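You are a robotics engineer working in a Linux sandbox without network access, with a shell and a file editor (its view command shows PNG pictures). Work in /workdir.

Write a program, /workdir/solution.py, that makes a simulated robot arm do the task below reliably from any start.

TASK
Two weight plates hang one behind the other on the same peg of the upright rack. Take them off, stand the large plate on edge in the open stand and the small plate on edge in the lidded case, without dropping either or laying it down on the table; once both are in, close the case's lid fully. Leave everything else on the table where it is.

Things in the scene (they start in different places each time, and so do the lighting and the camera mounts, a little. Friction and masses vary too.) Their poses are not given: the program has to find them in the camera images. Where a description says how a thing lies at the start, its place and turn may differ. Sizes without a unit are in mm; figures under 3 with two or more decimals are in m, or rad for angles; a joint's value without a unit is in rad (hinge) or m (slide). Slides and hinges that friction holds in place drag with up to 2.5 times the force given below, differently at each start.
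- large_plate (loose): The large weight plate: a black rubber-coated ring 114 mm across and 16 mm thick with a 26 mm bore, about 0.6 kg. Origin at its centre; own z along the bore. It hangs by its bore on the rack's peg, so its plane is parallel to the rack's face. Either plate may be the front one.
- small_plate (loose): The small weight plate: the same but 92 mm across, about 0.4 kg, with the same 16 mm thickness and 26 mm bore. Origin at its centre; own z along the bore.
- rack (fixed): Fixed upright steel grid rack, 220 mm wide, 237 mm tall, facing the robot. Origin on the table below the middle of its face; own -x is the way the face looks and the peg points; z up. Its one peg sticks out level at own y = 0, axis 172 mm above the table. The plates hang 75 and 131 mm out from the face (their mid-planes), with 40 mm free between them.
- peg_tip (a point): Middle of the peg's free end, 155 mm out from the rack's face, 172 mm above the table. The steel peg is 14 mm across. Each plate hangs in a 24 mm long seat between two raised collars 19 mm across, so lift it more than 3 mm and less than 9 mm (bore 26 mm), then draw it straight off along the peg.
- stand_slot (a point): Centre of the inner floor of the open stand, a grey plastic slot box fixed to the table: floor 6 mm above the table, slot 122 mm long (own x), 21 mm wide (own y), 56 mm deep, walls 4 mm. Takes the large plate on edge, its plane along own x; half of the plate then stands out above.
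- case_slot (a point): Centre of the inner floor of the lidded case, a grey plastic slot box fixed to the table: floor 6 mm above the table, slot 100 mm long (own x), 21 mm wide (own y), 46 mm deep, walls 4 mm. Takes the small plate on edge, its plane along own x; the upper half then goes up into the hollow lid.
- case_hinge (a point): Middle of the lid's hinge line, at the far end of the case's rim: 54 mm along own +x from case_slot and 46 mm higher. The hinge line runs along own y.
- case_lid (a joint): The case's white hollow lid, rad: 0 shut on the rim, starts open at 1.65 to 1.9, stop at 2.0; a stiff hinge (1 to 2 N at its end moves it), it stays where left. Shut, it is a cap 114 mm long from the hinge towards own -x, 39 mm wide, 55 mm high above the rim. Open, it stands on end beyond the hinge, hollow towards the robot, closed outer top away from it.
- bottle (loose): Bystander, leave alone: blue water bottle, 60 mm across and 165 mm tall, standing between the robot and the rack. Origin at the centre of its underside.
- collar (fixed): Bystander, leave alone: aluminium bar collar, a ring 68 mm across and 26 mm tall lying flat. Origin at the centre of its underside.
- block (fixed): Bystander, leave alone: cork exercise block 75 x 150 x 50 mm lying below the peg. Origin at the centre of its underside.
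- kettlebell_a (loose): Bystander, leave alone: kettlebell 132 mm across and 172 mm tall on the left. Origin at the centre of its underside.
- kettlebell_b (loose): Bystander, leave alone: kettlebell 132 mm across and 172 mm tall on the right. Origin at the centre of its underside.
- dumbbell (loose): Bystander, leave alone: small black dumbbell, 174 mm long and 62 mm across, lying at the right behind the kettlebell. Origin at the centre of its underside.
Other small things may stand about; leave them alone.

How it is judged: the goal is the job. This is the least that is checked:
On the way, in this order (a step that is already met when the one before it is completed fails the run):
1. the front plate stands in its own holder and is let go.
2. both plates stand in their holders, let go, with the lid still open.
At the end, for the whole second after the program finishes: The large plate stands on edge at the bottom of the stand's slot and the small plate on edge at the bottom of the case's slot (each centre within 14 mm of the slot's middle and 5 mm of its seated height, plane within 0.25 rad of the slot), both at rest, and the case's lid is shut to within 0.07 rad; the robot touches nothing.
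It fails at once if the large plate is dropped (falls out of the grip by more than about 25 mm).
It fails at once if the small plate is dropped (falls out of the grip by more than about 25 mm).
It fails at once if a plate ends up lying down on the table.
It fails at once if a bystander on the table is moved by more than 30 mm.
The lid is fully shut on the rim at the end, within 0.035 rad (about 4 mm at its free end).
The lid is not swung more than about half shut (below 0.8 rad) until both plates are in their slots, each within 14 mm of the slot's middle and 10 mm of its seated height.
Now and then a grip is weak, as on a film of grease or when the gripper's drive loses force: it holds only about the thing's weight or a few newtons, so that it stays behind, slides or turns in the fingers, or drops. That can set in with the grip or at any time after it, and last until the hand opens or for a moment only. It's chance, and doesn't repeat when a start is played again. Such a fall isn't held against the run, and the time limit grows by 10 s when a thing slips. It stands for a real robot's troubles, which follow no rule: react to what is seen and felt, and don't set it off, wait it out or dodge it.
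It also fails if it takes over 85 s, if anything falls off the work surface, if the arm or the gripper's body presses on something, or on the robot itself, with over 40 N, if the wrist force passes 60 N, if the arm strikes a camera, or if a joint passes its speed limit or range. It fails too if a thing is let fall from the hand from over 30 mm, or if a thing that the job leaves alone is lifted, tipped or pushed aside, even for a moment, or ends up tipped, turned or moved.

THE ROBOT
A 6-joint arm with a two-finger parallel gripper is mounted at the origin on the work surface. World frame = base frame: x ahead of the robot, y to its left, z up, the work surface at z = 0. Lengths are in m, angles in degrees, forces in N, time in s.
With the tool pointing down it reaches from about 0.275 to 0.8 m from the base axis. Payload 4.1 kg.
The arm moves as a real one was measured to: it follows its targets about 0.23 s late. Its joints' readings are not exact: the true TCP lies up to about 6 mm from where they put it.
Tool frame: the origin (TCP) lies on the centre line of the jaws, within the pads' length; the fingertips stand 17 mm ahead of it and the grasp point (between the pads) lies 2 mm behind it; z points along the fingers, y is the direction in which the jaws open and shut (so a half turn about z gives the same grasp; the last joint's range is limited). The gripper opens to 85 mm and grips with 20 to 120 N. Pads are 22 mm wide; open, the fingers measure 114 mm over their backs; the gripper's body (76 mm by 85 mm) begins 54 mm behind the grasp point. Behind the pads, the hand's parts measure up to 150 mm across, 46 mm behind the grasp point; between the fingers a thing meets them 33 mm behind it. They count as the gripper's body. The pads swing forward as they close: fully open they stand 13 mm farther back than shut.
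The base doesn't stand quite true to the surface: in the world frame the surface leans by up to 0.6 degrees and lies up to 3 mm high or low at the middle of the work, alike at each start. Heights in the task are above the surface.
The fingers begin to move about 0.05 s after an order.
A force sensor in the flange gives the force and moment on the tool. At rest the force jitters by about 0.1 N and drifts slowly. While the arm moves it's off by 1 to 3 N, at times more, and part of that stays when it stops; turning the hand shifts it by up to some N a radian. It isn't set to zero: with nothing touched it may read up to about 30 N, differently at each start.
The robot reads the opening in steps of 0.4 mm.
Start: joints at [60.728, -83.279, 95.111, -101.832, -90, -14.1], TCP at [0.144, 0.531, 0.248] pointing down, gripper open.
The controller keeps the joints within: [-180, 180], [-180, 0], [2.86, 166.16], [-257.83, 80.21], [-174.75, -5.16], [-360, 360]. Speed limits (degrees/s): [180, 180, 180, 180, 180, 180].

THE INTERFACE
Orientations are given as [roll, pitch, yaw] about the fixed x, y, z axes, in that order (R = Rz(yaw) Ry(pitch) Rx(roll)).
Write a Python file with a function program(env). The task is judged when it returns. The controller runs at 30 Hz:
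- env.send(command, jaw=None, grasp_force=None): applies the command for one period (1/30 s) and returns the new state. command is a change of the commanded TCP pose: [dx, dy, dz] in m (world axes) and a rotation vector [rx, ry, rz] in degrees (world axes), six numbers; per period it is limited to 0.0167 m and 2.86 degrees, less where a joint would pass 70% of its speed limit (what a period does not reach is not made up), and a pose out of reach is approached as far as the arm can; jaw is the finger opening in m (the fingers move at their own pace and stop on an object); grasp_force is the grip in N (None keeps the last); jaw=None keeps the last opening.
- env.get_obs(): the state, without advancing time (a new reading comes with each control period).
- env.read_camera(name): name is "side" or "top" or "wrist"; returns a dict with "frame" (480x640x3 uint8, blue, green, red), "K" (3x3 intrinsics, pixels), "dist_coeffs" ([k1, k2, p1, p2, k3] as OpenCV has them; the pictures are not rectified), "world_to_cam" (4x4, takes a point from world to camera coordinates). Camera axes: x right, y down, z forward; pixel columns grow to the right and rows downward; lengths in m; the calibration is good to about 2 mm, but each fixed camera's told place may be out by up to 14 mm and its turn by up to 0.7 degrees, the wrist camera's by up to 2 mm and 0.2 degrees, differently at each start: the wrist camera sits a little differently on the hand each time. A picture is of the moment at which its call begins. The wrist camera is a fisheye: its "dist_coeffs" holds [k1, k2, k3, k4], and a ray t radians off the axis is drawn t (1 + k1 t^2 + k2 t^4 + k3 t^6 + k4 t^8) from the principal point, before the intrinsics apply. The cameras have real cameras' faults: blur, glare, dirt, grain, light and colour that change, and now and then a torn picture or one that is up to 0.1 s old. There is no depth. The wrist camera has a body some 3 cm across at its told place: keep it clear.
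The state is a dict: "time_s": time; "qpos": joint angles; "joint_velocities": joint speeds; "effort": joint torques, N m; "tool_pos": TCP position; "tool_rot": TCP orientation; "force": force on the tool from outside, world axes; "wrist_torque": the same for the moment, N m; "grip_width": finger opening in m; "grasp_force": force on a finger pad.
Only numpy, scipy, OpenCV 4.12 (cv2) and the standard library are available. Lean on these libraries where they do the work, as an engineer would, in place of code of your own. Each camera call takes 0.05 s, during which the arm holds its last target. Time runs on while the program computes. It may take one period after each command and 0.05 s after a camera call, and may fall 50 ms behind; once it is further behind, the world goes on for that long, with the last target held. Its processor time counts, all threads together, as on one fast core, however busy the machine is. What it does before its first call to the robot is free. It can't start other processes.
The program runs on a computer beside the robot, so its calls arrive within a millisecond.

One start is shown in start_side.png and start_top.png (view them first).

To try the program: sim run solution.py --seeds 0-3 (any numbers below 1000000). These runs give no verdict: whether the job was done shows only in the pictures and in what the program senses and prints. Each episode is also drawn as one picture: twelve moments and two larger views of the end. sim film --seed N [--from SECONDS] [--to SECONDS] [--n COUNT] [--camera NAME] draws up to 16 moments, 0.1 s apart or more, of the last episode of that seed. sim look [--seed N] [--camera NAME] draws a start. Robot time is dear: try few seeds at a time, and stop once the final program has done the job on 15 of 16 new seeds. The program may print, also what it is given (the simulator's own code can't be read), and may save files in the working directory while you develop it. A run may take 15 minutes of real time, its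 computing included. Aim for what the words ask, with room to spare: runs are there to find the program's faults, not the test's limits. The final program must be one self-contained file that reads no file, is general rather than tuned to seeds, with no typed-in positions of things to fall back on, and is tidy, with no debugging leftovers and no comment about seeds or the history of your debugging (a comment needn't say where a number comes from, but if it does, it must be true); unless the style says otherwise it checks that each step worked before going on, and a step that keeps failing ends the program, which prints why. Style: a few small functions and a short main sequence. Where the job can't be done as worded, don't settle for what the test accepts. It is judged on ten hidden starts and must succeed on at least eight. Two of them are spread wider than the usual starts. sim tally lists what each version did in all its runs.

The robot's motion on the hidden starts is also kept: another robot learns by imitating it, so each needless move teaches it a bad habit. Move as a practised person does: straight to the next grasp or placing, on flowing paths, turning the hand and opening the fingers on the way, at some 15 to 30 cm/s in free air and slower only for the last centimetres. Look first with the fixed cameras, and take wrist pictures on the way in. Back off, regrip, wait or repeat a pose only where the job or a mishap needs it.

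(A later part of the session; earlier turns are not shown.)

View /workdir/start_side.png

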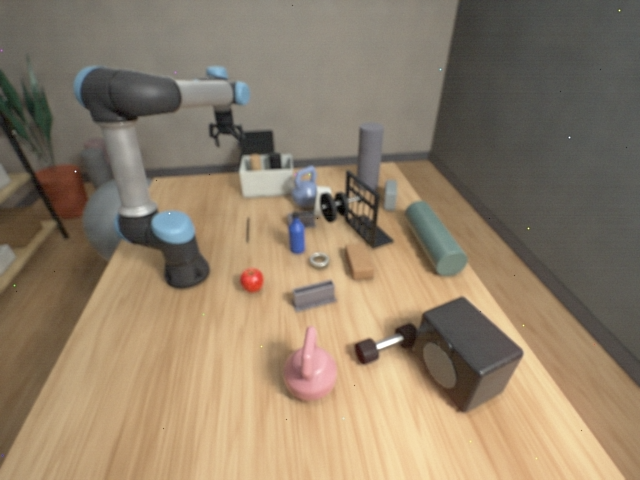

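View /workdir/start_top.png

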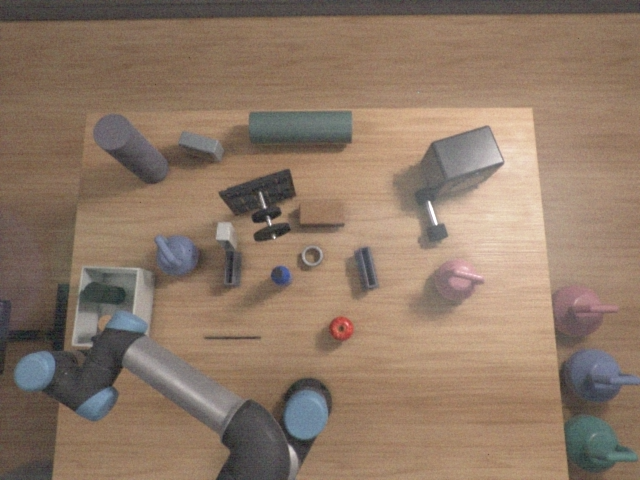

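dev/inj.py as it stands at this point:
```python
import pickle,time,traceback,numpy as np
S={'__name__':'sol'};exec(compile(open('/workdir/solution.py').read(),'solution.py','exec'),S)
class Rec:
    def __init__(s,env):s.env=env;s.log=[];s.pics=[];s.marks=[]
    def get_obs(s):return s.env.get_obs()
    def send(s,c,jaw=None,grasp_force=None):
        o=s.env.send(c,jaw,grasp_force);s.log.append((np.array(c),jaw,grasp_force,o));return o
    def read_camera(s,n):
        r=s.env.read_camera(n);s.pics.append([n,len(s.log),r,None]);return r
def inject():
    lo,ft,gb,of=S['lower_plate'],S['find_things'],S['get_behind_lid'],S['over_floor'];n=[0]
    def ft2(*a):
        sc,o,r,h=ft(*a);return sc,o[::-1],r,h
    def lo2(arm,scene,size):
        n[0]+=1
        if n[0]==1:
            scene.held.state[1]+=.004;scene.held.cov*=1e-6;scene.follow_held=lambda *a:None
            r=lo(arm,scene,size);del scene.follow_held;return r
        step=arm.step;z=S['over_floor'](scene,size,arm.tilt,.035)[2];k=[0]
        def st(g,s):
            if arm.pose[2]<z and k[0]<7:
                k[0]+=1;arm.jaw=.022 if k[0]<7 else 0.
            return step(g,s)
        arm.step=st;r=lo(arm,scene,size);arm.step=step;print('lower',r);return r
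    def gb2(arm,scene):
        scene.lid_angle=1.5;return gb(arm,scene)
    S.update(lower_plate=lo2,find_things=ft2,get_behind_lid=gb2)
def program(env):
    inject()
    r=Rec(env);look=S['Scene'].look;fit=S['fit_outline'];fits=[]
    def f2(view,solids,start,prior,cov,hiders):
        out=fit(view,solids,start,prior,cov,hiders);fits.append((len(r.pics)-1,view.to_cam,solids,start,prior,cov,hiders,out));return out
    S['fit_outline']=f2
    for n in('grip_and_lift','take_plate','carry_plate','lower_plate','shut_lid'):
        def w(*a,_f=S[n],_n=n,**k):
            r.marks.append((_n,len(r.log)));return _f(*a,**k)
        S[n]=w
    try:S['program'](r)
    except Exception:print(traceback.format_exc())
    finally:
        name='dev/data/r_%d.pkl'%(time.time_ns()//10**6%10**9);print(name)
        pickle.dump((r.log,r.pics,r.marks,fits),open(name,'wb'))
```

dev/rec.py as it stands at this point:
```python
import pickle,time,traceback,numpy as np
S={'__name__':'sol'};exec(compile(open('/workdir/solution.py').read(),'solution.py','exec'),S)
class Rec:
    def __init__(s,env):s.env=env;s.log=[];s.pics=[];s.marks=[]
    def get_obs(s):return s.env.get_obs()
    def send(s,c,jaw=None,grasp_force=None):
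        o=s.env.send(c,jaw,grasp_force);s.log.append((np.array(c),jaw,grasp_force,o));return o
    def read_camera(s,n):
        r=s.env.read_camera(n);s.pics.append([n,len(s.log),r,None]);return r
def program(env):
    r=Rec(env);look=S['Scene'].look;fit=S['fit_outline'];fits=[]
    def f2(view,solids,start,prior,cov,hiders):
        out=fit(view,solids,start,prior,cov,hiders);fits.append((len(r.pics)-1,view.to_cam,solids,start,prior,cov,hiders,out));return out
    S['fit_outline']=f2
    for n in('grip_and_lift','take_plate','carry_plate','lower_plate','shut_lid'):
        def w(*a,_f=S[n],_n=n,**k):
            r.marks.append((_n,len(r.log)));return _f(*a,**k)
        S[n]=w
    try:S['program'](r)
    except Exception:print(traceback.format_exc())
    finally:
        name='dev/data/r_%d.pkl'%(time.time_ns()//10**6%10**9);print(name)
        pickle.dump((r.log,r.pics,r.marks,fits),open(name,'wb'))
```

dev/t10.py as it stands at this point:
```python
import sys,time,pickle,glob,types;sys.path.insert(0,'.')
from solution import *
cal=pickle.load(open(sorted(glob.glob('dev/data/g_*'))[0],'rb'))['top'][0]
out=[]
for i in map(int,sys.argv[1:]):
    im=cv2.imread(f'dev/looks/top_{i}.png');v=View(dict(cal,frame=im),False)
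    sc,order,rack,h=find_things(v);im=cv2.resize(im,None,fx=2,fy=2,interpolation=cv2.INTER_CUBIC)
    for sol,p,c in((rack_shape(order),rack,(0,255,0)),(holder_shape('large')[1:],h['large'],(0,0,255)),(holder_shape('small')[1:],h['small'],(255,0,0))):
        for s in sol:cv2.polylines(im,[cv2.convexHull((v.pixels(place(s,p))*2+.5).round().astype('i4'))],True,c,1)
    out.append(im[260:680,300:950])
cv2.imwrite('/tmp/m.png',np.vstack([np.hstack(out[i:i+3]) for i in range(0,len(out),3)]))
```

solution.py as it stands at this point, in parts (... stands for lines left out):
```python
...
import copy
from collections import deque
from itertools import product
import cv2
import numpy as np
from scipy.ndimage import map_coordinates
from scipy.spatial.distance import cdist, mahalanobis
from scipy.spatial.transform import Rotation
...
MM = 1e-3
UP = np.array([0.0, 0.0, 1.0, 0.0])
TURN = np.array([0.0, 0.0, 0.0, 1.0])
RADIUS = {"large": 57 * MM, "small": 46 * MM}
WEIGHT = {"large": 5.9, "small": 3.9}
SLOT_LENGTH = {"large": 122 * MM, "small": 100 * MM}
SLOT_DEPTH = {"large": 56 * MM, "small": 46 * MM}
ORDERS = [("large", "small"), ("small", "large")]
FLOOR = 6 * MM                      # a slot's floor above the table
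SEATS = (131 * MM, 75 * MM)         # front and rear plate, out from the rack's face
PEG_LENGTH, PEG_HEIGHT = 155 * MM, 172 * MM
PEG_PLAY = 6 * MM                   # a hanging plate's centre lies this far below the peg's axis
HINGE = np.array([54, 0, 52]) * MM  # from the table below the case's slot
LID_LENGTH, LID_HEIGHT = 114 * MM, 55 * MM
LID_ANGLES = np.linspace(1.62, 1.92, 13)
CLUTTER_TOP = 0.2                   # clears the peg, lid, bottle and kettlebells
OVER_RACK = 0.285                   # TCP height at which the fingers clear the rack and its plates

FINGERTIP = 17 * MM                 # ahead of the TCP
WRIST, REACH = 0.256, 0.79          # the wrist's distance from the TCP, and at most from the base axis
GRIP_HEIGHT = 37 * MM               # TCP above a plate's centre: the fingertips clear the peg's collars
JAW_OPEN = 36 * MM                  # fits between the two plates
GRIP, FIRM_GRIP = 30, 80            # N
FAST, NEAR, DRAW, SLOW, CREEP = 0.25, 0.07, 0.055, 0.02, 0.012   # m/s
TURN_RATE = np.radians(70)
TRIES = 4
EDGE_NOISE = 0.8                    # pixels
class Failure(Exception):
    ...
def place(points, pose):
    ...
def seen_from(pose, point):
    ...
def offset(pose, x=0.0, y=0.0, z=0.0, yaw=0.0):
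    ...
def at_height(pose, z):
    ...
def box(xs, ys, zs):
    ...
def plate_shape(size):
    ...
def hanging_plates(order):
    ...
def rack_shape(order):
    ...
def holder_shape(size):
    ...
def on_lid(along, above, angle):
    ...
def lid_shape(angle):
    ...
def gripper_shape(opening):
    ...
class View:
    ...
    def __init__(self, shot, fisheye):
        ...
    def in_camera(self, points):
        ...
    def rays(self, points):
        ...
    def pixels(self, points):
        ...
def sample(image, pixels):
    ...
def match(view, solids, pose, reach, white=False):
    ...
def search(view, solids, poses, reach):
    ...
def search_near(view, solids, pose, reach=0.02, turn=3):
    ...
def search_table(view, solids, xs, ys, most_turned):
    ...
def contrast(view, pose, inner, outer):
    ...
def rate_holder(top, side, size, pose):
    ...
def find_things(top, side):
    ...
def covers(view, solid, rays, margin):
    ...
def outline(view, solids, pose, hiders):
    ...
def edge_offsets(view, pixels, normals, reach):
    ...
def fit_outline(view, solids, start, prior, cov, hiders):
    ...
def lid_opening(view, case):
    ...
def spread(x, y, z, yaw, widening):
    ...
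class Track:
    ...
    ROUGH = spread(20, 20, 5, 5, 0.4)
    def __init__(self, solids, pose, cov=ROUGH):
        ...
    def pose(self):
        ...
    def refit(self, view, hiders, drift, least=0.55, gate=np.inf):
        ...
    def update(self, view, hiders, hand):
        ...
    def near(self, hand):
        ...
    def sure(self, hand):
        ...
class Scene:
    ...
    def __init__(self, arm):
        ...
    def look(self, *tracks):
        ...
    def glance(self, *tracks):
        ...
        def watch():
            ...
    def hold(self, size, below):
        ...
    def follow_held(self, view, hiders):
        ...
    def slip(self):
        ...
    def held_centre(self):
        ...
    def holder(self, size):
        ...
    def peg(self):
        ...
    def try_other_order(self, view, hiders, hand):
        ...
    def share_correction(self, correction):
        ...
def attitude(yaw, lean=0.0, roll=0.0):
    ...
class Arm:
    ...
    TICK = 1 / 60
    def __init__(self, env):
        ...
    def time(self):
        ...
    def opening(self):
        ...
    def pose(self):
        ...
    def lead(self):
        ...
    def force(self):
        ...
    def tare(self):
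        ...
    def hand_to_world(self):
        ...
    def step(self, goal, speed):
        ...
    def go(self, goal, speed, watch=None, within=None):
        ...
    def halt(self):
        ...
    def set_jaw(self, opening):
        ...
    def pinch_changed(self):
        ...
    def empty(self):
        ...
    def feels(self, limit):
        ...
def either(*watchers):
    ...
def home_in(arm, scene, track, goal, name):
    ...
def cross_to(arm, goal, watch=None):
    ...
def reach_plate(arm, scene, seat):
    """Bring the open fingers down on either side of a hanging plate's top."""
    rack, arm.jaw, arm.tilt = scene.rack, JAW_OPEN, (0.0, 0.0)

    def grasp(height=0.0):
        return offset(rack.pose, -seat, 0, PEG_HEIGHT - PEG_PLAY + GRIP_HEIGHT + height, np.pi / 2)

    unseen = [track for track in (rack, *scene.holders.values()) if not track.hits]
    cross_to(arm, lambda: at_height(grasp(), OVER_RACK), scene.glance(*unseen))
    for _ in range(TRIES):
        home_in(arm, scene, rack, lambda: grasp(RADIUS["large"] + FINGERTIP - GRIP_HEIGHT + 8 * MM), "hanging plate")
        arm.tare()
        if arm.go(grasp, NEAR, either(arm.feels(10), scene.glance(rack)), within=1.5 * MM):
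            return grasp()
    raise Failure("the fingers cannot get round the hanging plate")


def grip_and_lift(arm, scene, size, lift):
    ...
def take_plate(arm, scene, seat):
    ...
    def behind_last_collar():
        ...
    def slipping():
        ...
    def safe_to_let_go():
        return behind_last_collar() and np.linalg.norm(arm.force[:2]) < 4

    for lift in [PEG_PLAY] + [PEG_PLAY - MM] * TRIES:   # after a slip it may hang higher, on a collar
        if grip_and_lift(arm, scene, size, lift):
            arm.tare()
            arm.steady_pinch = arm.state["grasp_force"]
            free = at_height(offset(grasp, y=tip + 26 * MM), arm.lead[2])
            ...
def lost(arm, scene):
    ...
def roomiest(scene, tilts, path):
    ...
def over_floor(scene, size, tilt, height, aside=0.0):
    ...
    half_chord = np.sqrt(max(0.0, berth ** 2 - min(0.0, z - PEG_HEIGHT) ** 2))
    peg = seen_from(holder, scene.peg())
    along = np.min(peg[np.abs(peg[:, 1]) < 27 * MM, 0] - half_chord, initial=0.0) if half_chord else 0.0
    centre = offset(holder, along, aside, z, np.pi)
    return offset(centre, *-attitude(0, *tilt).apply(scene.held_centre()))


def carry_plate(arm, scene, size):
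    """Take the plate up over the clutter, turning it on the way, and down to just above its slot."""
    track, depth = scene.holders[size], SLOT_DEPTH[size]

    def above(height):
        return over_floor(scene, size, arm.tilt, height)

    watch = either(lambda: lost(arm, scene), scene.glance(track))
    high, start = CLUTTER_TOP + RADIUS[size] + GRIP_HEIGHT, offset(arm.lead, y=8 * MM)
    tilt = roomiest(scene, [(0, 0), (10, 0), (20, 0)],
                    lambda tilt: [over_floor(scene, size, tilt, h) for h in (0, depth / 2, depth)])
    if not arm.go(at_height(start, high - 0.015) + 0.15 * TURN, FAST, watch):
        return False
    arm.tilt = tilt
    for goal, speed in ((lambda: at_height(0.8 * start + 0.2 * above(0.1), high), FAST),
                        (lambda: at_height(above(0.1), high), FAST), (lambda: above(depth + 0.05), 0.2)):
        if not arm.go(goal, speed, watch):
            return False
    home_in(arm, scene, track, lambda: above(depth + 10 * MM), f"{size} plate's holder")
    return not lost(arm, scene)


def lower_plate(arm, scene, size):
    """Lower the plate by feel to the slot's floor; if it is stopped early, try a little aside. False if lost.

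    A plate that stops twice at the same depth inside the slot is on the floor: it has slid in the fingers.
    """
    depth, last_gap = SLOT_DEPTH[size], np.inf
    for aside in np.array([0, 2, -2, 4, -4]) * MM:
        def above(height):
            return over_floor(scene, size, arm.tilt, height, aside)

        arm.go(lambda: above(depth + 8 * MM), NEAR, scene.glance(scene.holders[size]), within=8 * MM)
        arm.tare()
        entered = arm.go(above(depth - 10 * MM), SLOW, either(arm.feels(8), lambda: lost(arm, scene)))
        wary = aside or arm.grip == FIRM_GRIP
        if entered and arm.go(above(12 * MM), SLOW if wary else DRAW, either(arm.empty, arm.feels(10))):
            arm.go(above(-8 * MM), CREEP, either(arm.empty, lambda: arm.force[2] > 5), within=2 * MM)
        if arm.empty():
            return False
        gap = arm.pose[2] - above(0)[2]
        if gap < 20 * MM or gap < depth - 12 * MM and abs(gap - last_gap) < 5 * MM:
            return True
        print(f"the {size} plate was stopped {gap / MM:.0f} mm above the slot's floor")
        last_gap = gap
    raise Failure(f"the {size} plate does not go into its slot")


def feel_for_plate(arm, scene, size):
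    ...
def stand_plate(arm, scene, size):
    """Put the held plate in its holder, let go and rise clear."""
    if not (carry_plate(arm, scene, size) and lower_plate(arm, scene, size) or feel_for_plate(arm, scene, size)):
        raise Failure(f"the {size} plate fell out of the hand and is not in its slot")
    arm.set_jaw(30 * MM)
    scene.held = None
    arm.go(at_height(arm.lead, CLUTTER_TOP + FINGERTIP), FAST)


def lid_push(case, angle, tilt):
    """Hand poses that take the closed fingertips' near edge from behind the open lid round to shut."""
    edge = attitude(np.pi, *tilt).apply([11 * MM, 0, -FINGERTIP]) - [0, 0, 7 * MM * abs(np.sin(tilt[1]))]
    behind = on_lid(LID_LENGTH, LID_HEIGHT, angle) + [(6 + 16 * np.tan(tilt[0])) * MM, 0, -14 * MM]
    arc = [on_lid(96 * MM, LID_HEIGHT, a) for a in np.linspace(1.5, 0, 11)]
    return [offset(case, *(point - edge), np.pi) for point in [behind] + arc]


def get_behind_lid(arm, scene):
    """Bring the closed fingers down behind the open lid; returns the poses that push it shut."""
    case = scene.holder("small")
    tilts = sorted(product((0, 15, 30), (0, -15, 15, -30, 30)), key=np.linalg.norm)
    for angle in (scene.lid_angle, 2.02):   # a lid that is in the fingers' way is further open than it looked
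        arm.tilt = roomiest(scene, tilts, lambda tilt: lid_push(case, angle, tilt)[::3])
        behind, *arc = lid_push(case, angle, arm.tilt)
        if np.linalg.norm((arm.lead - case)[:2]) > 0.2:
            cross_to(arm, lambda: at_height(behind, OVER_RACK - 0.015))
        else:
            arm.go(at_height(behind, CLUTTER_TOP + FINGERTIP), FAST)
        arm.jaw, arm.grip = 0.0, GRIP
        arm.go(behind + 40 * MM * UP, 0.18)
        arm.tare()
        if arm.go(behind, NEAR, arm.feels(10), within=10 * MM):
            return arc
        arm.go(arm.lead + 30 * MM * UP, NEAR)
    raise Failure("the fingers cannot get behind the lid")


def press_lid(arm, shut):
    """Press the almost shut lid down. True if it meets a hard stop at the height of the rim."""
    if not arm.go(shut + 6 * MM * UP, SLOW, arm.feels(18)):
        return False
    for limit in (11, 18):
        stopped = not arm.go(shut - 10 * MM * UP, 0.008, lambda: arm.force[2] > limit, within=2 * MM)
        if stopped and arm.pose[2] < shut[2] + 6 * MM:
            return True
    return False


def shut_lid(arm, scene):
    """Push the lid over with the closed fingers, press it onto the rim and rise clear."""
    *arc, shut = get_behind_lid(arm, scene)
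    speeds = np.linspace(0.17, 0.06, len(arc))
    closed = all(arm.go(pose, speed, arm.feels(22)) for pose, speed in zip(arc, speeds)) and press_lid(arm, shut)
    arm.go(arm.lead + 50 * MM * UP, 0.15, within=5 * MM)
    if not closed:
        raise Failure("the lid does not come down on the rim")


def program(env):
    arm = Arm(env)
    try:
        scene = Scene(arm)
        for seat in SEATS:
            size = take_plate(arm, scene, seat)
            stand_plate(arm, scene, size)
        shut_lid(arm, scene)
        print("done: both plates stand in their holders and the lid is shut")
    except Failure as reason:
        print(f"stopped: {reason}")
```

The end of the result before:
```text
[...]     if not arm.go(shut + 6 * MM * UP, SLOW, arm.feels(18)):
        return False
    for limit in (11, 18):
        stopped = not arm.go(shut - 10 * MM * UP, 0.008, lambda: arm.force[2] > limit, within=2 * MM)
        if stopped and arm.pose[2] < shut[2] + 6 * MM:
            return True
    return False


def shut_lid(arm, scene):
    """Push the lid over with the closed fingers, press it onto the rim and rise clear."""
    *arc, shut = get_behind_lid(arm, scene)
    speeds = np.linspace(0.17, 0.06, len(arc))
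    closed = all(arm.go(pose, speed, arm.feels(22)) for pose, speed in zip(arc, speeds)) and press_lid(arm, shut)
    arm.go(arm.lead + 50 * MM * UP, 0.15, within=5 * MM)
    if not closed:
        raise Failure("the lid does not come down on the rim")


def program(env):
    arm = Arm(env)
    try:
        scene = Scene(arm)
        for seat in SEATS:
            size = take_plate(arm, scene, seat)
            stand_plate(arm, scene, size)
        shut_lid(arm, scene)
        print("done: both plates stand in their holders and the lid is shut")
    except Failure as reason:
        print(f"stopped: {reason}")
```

```bash
cd /workdir; cat > dev/t14.py <<'E'
import sys,pickle,glob;sys.path.insert(0,'.')
from solution import *
cal=pickle.load(open(sorted(glob.glob('dev/data/g_*'))[0],'rb'))['top'][0]
T=pickle.load(open('dev/truth.pkl','rb'));M=np.linalg.inv(cal['world_to_cam'])
def back(px,z):
    r=cv2.undistortPoints(np.array([[px]],float),cal['K'],cal['dist_coeffs']).ravel();d=M[:3,:3]@[r[0],r[1],1];return M[:3,3]+d*(z-M[2,3])/d[2]
B=[];K=[];P=[]
for i,t in enumerate(T):
    f=cv2.imread(f'dev/looks/top_{i}.png').astype('f4');b,g,r=cv2.split(f)
    m=cv2.GaussianBlur(b-(g+r)/2,(0,0),5);m[:,:250]=-99;m[:,400:]=-99;m[:230]=-99;m[345:]=-99
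    p=back(cv2.minMaxLoc(m)[3],.1)
    B+=[(np.linalg.norm((p-h[:3])[:2]),i,seen_from(h,p)[:2]) for h in t[4:6]]
    P+=[(np.linalg.norm((p-offset(t[3],-.155)[:3])[:2]),i,seen_from(t[3],p)[:2]+[.155,0])]
    for m,sl in((b-r,np.s_[:,215:]),(b+r-2*g,np.s_[:,:400])):
        m=cv2.GaussianBlur(m,(0,0),10);m[sl]=-999;m[:220]=-999;m[320:]=-999;m[:,:135]=-999;m[:,520:]=-999
        p=back(cv2.minMaxLoc(m)[3],.07);K+=[(np.linalg.norm((p-h[:3])[:2]),i,seen_from(h,p)[:2]) for h in t[4:6]]
for n,L in(('bottle',B),('kb',K),('tip',P)):print(n,[(int(d*1e3),i,(x*1e3).astype(int).tolist()) for d,i,x in sorted(L,key=lambda x:x[0])[:12]])
E
python3 dev/t14.py; sim tally | tail -12
```

```text
bottle [(22, 22, [-21, 7]), (98, 23, [-5, 98]), (100, 39, [-9, 99]), (101, 28, [-51, 86]), (101, 89, [-49, 88]), (107, 95, [-43, 97]), (114, 67, [-51, 102]), (115, 33, [-79, 84]), (117, 11, [-26, 114]), (117, 117, [-55, 103]), (126, 76, [-83, -94]), (129, 27, [-33, -125])]
kb [(104, 107, [-25, 100]), (104, 40, [-41, 95]), (109, 26, [-10, 108]), (110, 113, [8, 110]), (115, 112, [-15, 113]), (118, 69, [4, 118]), (119, 72, [-48, 109]), (122, 73, [23, 120]), (122, 82, [6, 122]), (123, 81, [18, 122]), (123, 89, [-10, 123]), (123, 64, [45, 115])]
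tip [(72, 42, [-69, -18]), (86, 98, [-85, -14]), (101, 89, [-101, 1]), (105, 32, [-105, 12]), (116, 60, [-116, 1]), (123, 65, [-107, 60]), (124, 107, [-117, -41]), (126, 59, [-123, 25]), (127, 115, [-122, -37]), (135, 83, [-134, 10]), (136, 79, [-128, 44]), (136, 62, [-73, 115])]
version 1, dev/grab.py: 2 runs, on seeds 0-1; peak wrist force 0 N, highest fall 0 mm, largest shift of a thing to be left alone 0 mm
version 2, dev/explore.py: 1 runs, on seeds 0; peak wrist force 1 N, highest fall 0 mm, largest shift of a thing to be left alone 0 mm
version 3, dev/rec.py: 2 runs, on seeds 0; peak wrist force 33 N, highest fall 0 mm, largest shift of a thing to be left alone 0 mm
version 4, dev/touch.py: 1 runs, on seeds 0; peak wrist force 16 N, highest fall 0 mm, largest shift of a thing to be left alone 0 mm
version 5, dev/rec.py: 24 runs, on seeds 1-8,11-12,23,45,56,97,103,200-207; peak wrist force 60 N, highest fall 0 mm, largest shift of a thing to be left alone 0 mm
version 6, dev/inj.py: 1 runs, on seeds 202; peak wrist force 48 N, highest fall 12 mm, largest shift of a thing to be left alone 0 mm
The program as it stands hasn't run.
```

```bash
cd /workdir; python3 - <<'E'
s=open('solution.py').read()
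def rep(a,b,n=1):
    global s
    assert s.count(a)==n,(s.count(a),a)
    s=s.replace(a,b)
rep("y=tip + 26 * MM","y=tip + 21 * MM")
rep("GRIP_HEIGHT, offset(arm.lead, y=8 * MM)","GRIP_HEIGHT, arm.lead")
rep("at_height(start, high - 0.015) + 0.15 * TURN","at_height(start, high) + 0.15 * TURN")
rep('''    for goal, speed in ((lambda: at_height(0.8 * start + 0.2 * above(0.1), high), FAST),
                        (lambda: at_height(above(0.1), high), FAST), (lambda: above(depth + 0.05), 0.2)):
        if not arm.go(goal, speed, watch):
            return False
''','''    if not (arm.go(lambda: at_height(above(0.1), high), FAST, watch)
            and arm.go(lambda: above(depth + 0.05), 0.2, watch)):
        return False
''')
rep('''    high, start = CLUTTER_TOP + RADIUS[size] + GRIP_HEIGHT, arm.lead
''','''    high = CLUTTER_TOP + RADIUS[size] + GRIP_HEIGHT
''')
rep("at_height(start, high) + 0.15","at_height(arm.lead, high) + 0.15")
rep('''    unseen = [''','''    def hover():
        return grasp(RADIUS["large"] + FINGERTIP - GRIP_HEIGHT + (8 if rack.hits else 22) * MM)

    unseen = [''')
rep('''lambda: grasp(RADIUS["large"] + FINGERTIP - GRIP_HEIGHT + 8 * MM), "hanging''','''hover, "hanging''')
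rep('''    for angle in (scene.lid_angle, 2.02):   # a lid that is in the fingers' way is further open than it looked
        arm.tilt = roomiest(scene, tilts, lambda tilt: lid_push(case, angle, tilt)[::3])
''','''
    def tilt_for(angle):
        return roomiest(scene, tilts, lambda tilt: lid_push(case, angle, tilt)[::3])

    # Allow for the widest opening where there is room, and for the lid's stop if the fingers land on it.
    for angle in (scene.lid_angle if tilt_for(LID_ANGLES[-1]).any() else LID_ANGLES[-1], LID_STOP):
        arm.tilt = tilt_for(angle)
''')
rep("LID_ANGLES = np.linspace(1.62, 1.92, 13)","LID_ANGLES, LID_STOP = np.linspace(1.62, 1.92, 13), 2.02")
rep("arm.go(behind, NEAR, arm.feels(10), within=10 * MM)","arm.go(behind, DRAW, arm.feels(7), within=10 * MM)")
open('solution.py','w').write(s)
r=open('dev/inj.py').read()
r=r.replace("scene.lid_angle=1.5;","S['LID_ANGLES']=np.array([1.4,1.55]);scene.lid_angle=1.55;").replace("(r.log,r.pics,r.marks,fits)","(r.log,[],r.marks,[])").replace("k[0]<7:","k[0]<12:").replace(".022 if k[0]<7",".022 if k[0]<12").replace(".035)[2]",".04)[2]")
r=r.replace("scene.held.state[1]+=.004;","")
open('dev/inj.py','w').write(r)
E
rm dev/data/r_22[56]*; sim run dev/inj.py --seeds 202 & for s in 42 107 40; do sim run dev/rec.py --seeds $s & done; wait; sim tally | tail -3
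```

```text
seed 202: ran (31.37 s, 0.73 s of it while the program computed)
  peaks (forces smoothed over 0.04 s; joint_speed as a share of its limit): {'wrist_N': 31.78, 'joint_speed': 0.57}
  printed:
    the small plate was stopped 25 mm above the slot's floor
    lower True
    stopped: the lid does not come down on the rim
    dev/data/r_227649616.pkl
seed 107: ran (35.48 s, 0.74 s of it while the program computed)
  peaks (forces smoothed over 0.04 s; joint_speed as a share of its limit): {'wrist_N': 20.03, 'joint_speed': 0.58}
  printed:
    done: both plates stand in their holders and the lid is shut
    dev/data/r_227649836.pkl
seed 40: ran (34.61 s, 0.74 s of it while the program computed)
  peaks (forces smoothed over 0.04 s; joint_speed as a share of its limit): {'wrist_N': 18.65, 'joint_speed': 0.56}
  printed:
    the plate is slipping: gripping harder
    done: both plates stand in their holders and the lid is shut
    dev/data/r_227650162.pkl
seed 202 drawn, picture: /workdir/pics/film_34_202.png
1 run
seed 107 drawn, picture: /workdir/pics/film_33_107.png
1 run
seed 42: ran (34.98 s, 0.72 s of it while the program computed)
  peaks (forces smoothed over 0.04 s; joint_speed as a share of its limit): {'wrist_N': 19.79, 'joint_speed': 0.5}
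  printed:
    done: both plates stand in their holders and the lid is shut
    dev/data/r_227651350.pkl
seed 40 drawn, picture: /workdir/pics/film_32_40.png
1 run
seed 42 drawn, picture: /workdir/pics/film_35_42.png
1 run
version 6, dev/inj.py: 1 runs, on seeds 202; peak wrist force 48 N, highest fall 12 mm, largest shift of a thing to be left alone 0 mm
version 7, dev/inj.py: 1 runs, on seeds 202; peak wrist force 32 N, highest fall 26 mm, largest shift of a thing to be left alone 0 mm
The program as it stands hasn't run.
```

```bash
cd /workdir; python3 - <<'E'
s=open('solution.py').read()
def between(a,b,new):
    global s
    i=s.index(a);j=s.index(b,i) if b else len(s);s=s[:i]+new+s[j:]
between("def get_behind_lid","def press_lid",'''def lid_tilt(scene, angle):
    tilts = sorted(product((0, 15, 30), (0, -15, 15, -30, 30)), key=np.linalg.norm)
    return roomiest(scene, tilts, lambda tilt: lid_push(scene.holder("small"), angle, tilt)[::3])


def swing_lid(arm, scene, behind, arc):
    """Bring the closed fingers down behind the lid and push it over. False if they meet resistance."""
    if np.linalg.norm((arm.lead - scene.holder("small"))[:2]) > 0.2:
        cross_to(arm, lambda: at_height(behind, OVER_RACK - 0.015))
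    else:
        arm.go(at_height(behind, CLUTTER_TOP + FINGERTIP), FAST)
    arm.jaw, arm.grip = 0.0, GRIP
    arm.go(behind + 40 * MM * UP, 0.18)
    arm.tare()
    speeds = np.linspace(0.17, 0.06, len(arc))
    return (arm.go(behind, DRAW, arm.feels(7), within=8 * MM)
            and all(arm.go(pose, speed, arm.feels(20)) for pose, speed in zip(arc, speeds)))


''')
between("def shut_lid","def program",'''def shut_lid(arm, scene):
    """Close the lid and rise clear. Where there is room, the fingers allow for its widest opening."""
    cramped = lid_tilt(scene, LID_ANGLES[-1]).any()
    for angle in (scene.lid_angle if cramped else LID_ANGLES[-1], LID_STOP):
        arm.tilt = lid_tilt(scene, angle)
        behind, *arc, shut = lid_push(scene.holder("small"), angle, arm.tilt)
        closed = swing_lid(arm, scene, behind, arc) and press_lid(arm, shut)
        arm.go(arm.lead + 50 * MM * UP, 0.15, within=5 * MM)
        if closed:
            return
        print("the lid is not shut yet")
    raise Failure("the lid does not come down on the rim")


''')
open('solution.py','w').write(s)
r=open('dev/inj.py').read()
r=r.replace("get_behind_lid","shut_lid").replace("        step=arm.step","        return lo(arm,scene,size)\n        step=arm.step")
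open('dev/inj.py','w').write(r)
E
sim tally | tail -6; python3 - <<'E'
import pickle,cv2,numpy as np
out=[]
for f in('227649836','227650162','227651350'):
    log,pics,marks,fits=pickle.load(open(f'dev/data/r_{f}.pkl','rb'))
    ks=[k for n,k in marks if n==('lower_plate' if f!='227651350' else 'carry_plate')]
    for k in ks:out.append([p for p in pics if p[1]<=k+(0 if f!='227651350' else 15)][-1][2]['frame'])
cv2.imwrite('/tmp/m.png',np.vstack([np.hstack(out[::2]),np.hstack(out[1::2])]))
E
sim run dev/inj.py --seeds 202
```

View /tmp/m.png

```text
version 3, dev/rec.py: 2 runs, on seeds 0; peak wrist force 33 N, highest fall 0 mm, largest shift of a thing to be left alone 0 mm
version 4, dev/touch.py: 1 runs, on seeds 0; peak wrist force 16 N, highest fall 0 mm, largest shift of a thing to be left alone 0 mm
version 5, dev/rec.py: 27 runs, on seeds 1-8,11-12,23,40,42,45,56,97,103,107,200-207; peak wrist force 60 N, highest fall 0 mm, largest shift of a thing to be left alone 0 mm
version 6, dev/inj.py: 1 runs, on seeds 202; peak wrist force 48 N, highest fall 12 mm, largest shift of a thing to be left alone 0 mm
version 7, dev/inj.py: 1 runs, on seeds 202; peak wrist force 32 N, highest fall 26 mm, largest shift of a thing to be left alone 0 mm
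The program as it stands hasn't run.
seed 202: ran (36.08 s, 0.72 s of it while the program computed)
  peaks (forces smoothed over 0.04 s; joint_speed as a share of its limit): {'wrist_N': 29.44, 'joint_speed': 0.57}
  printed:
    the lid is not shut yet
    done: both plates stand in their holders and the lid is shut
    dev/data/r_227714347.pkl
seed 202 drawn, picture: /workdir/pics/film_36_202.png
1 run
```

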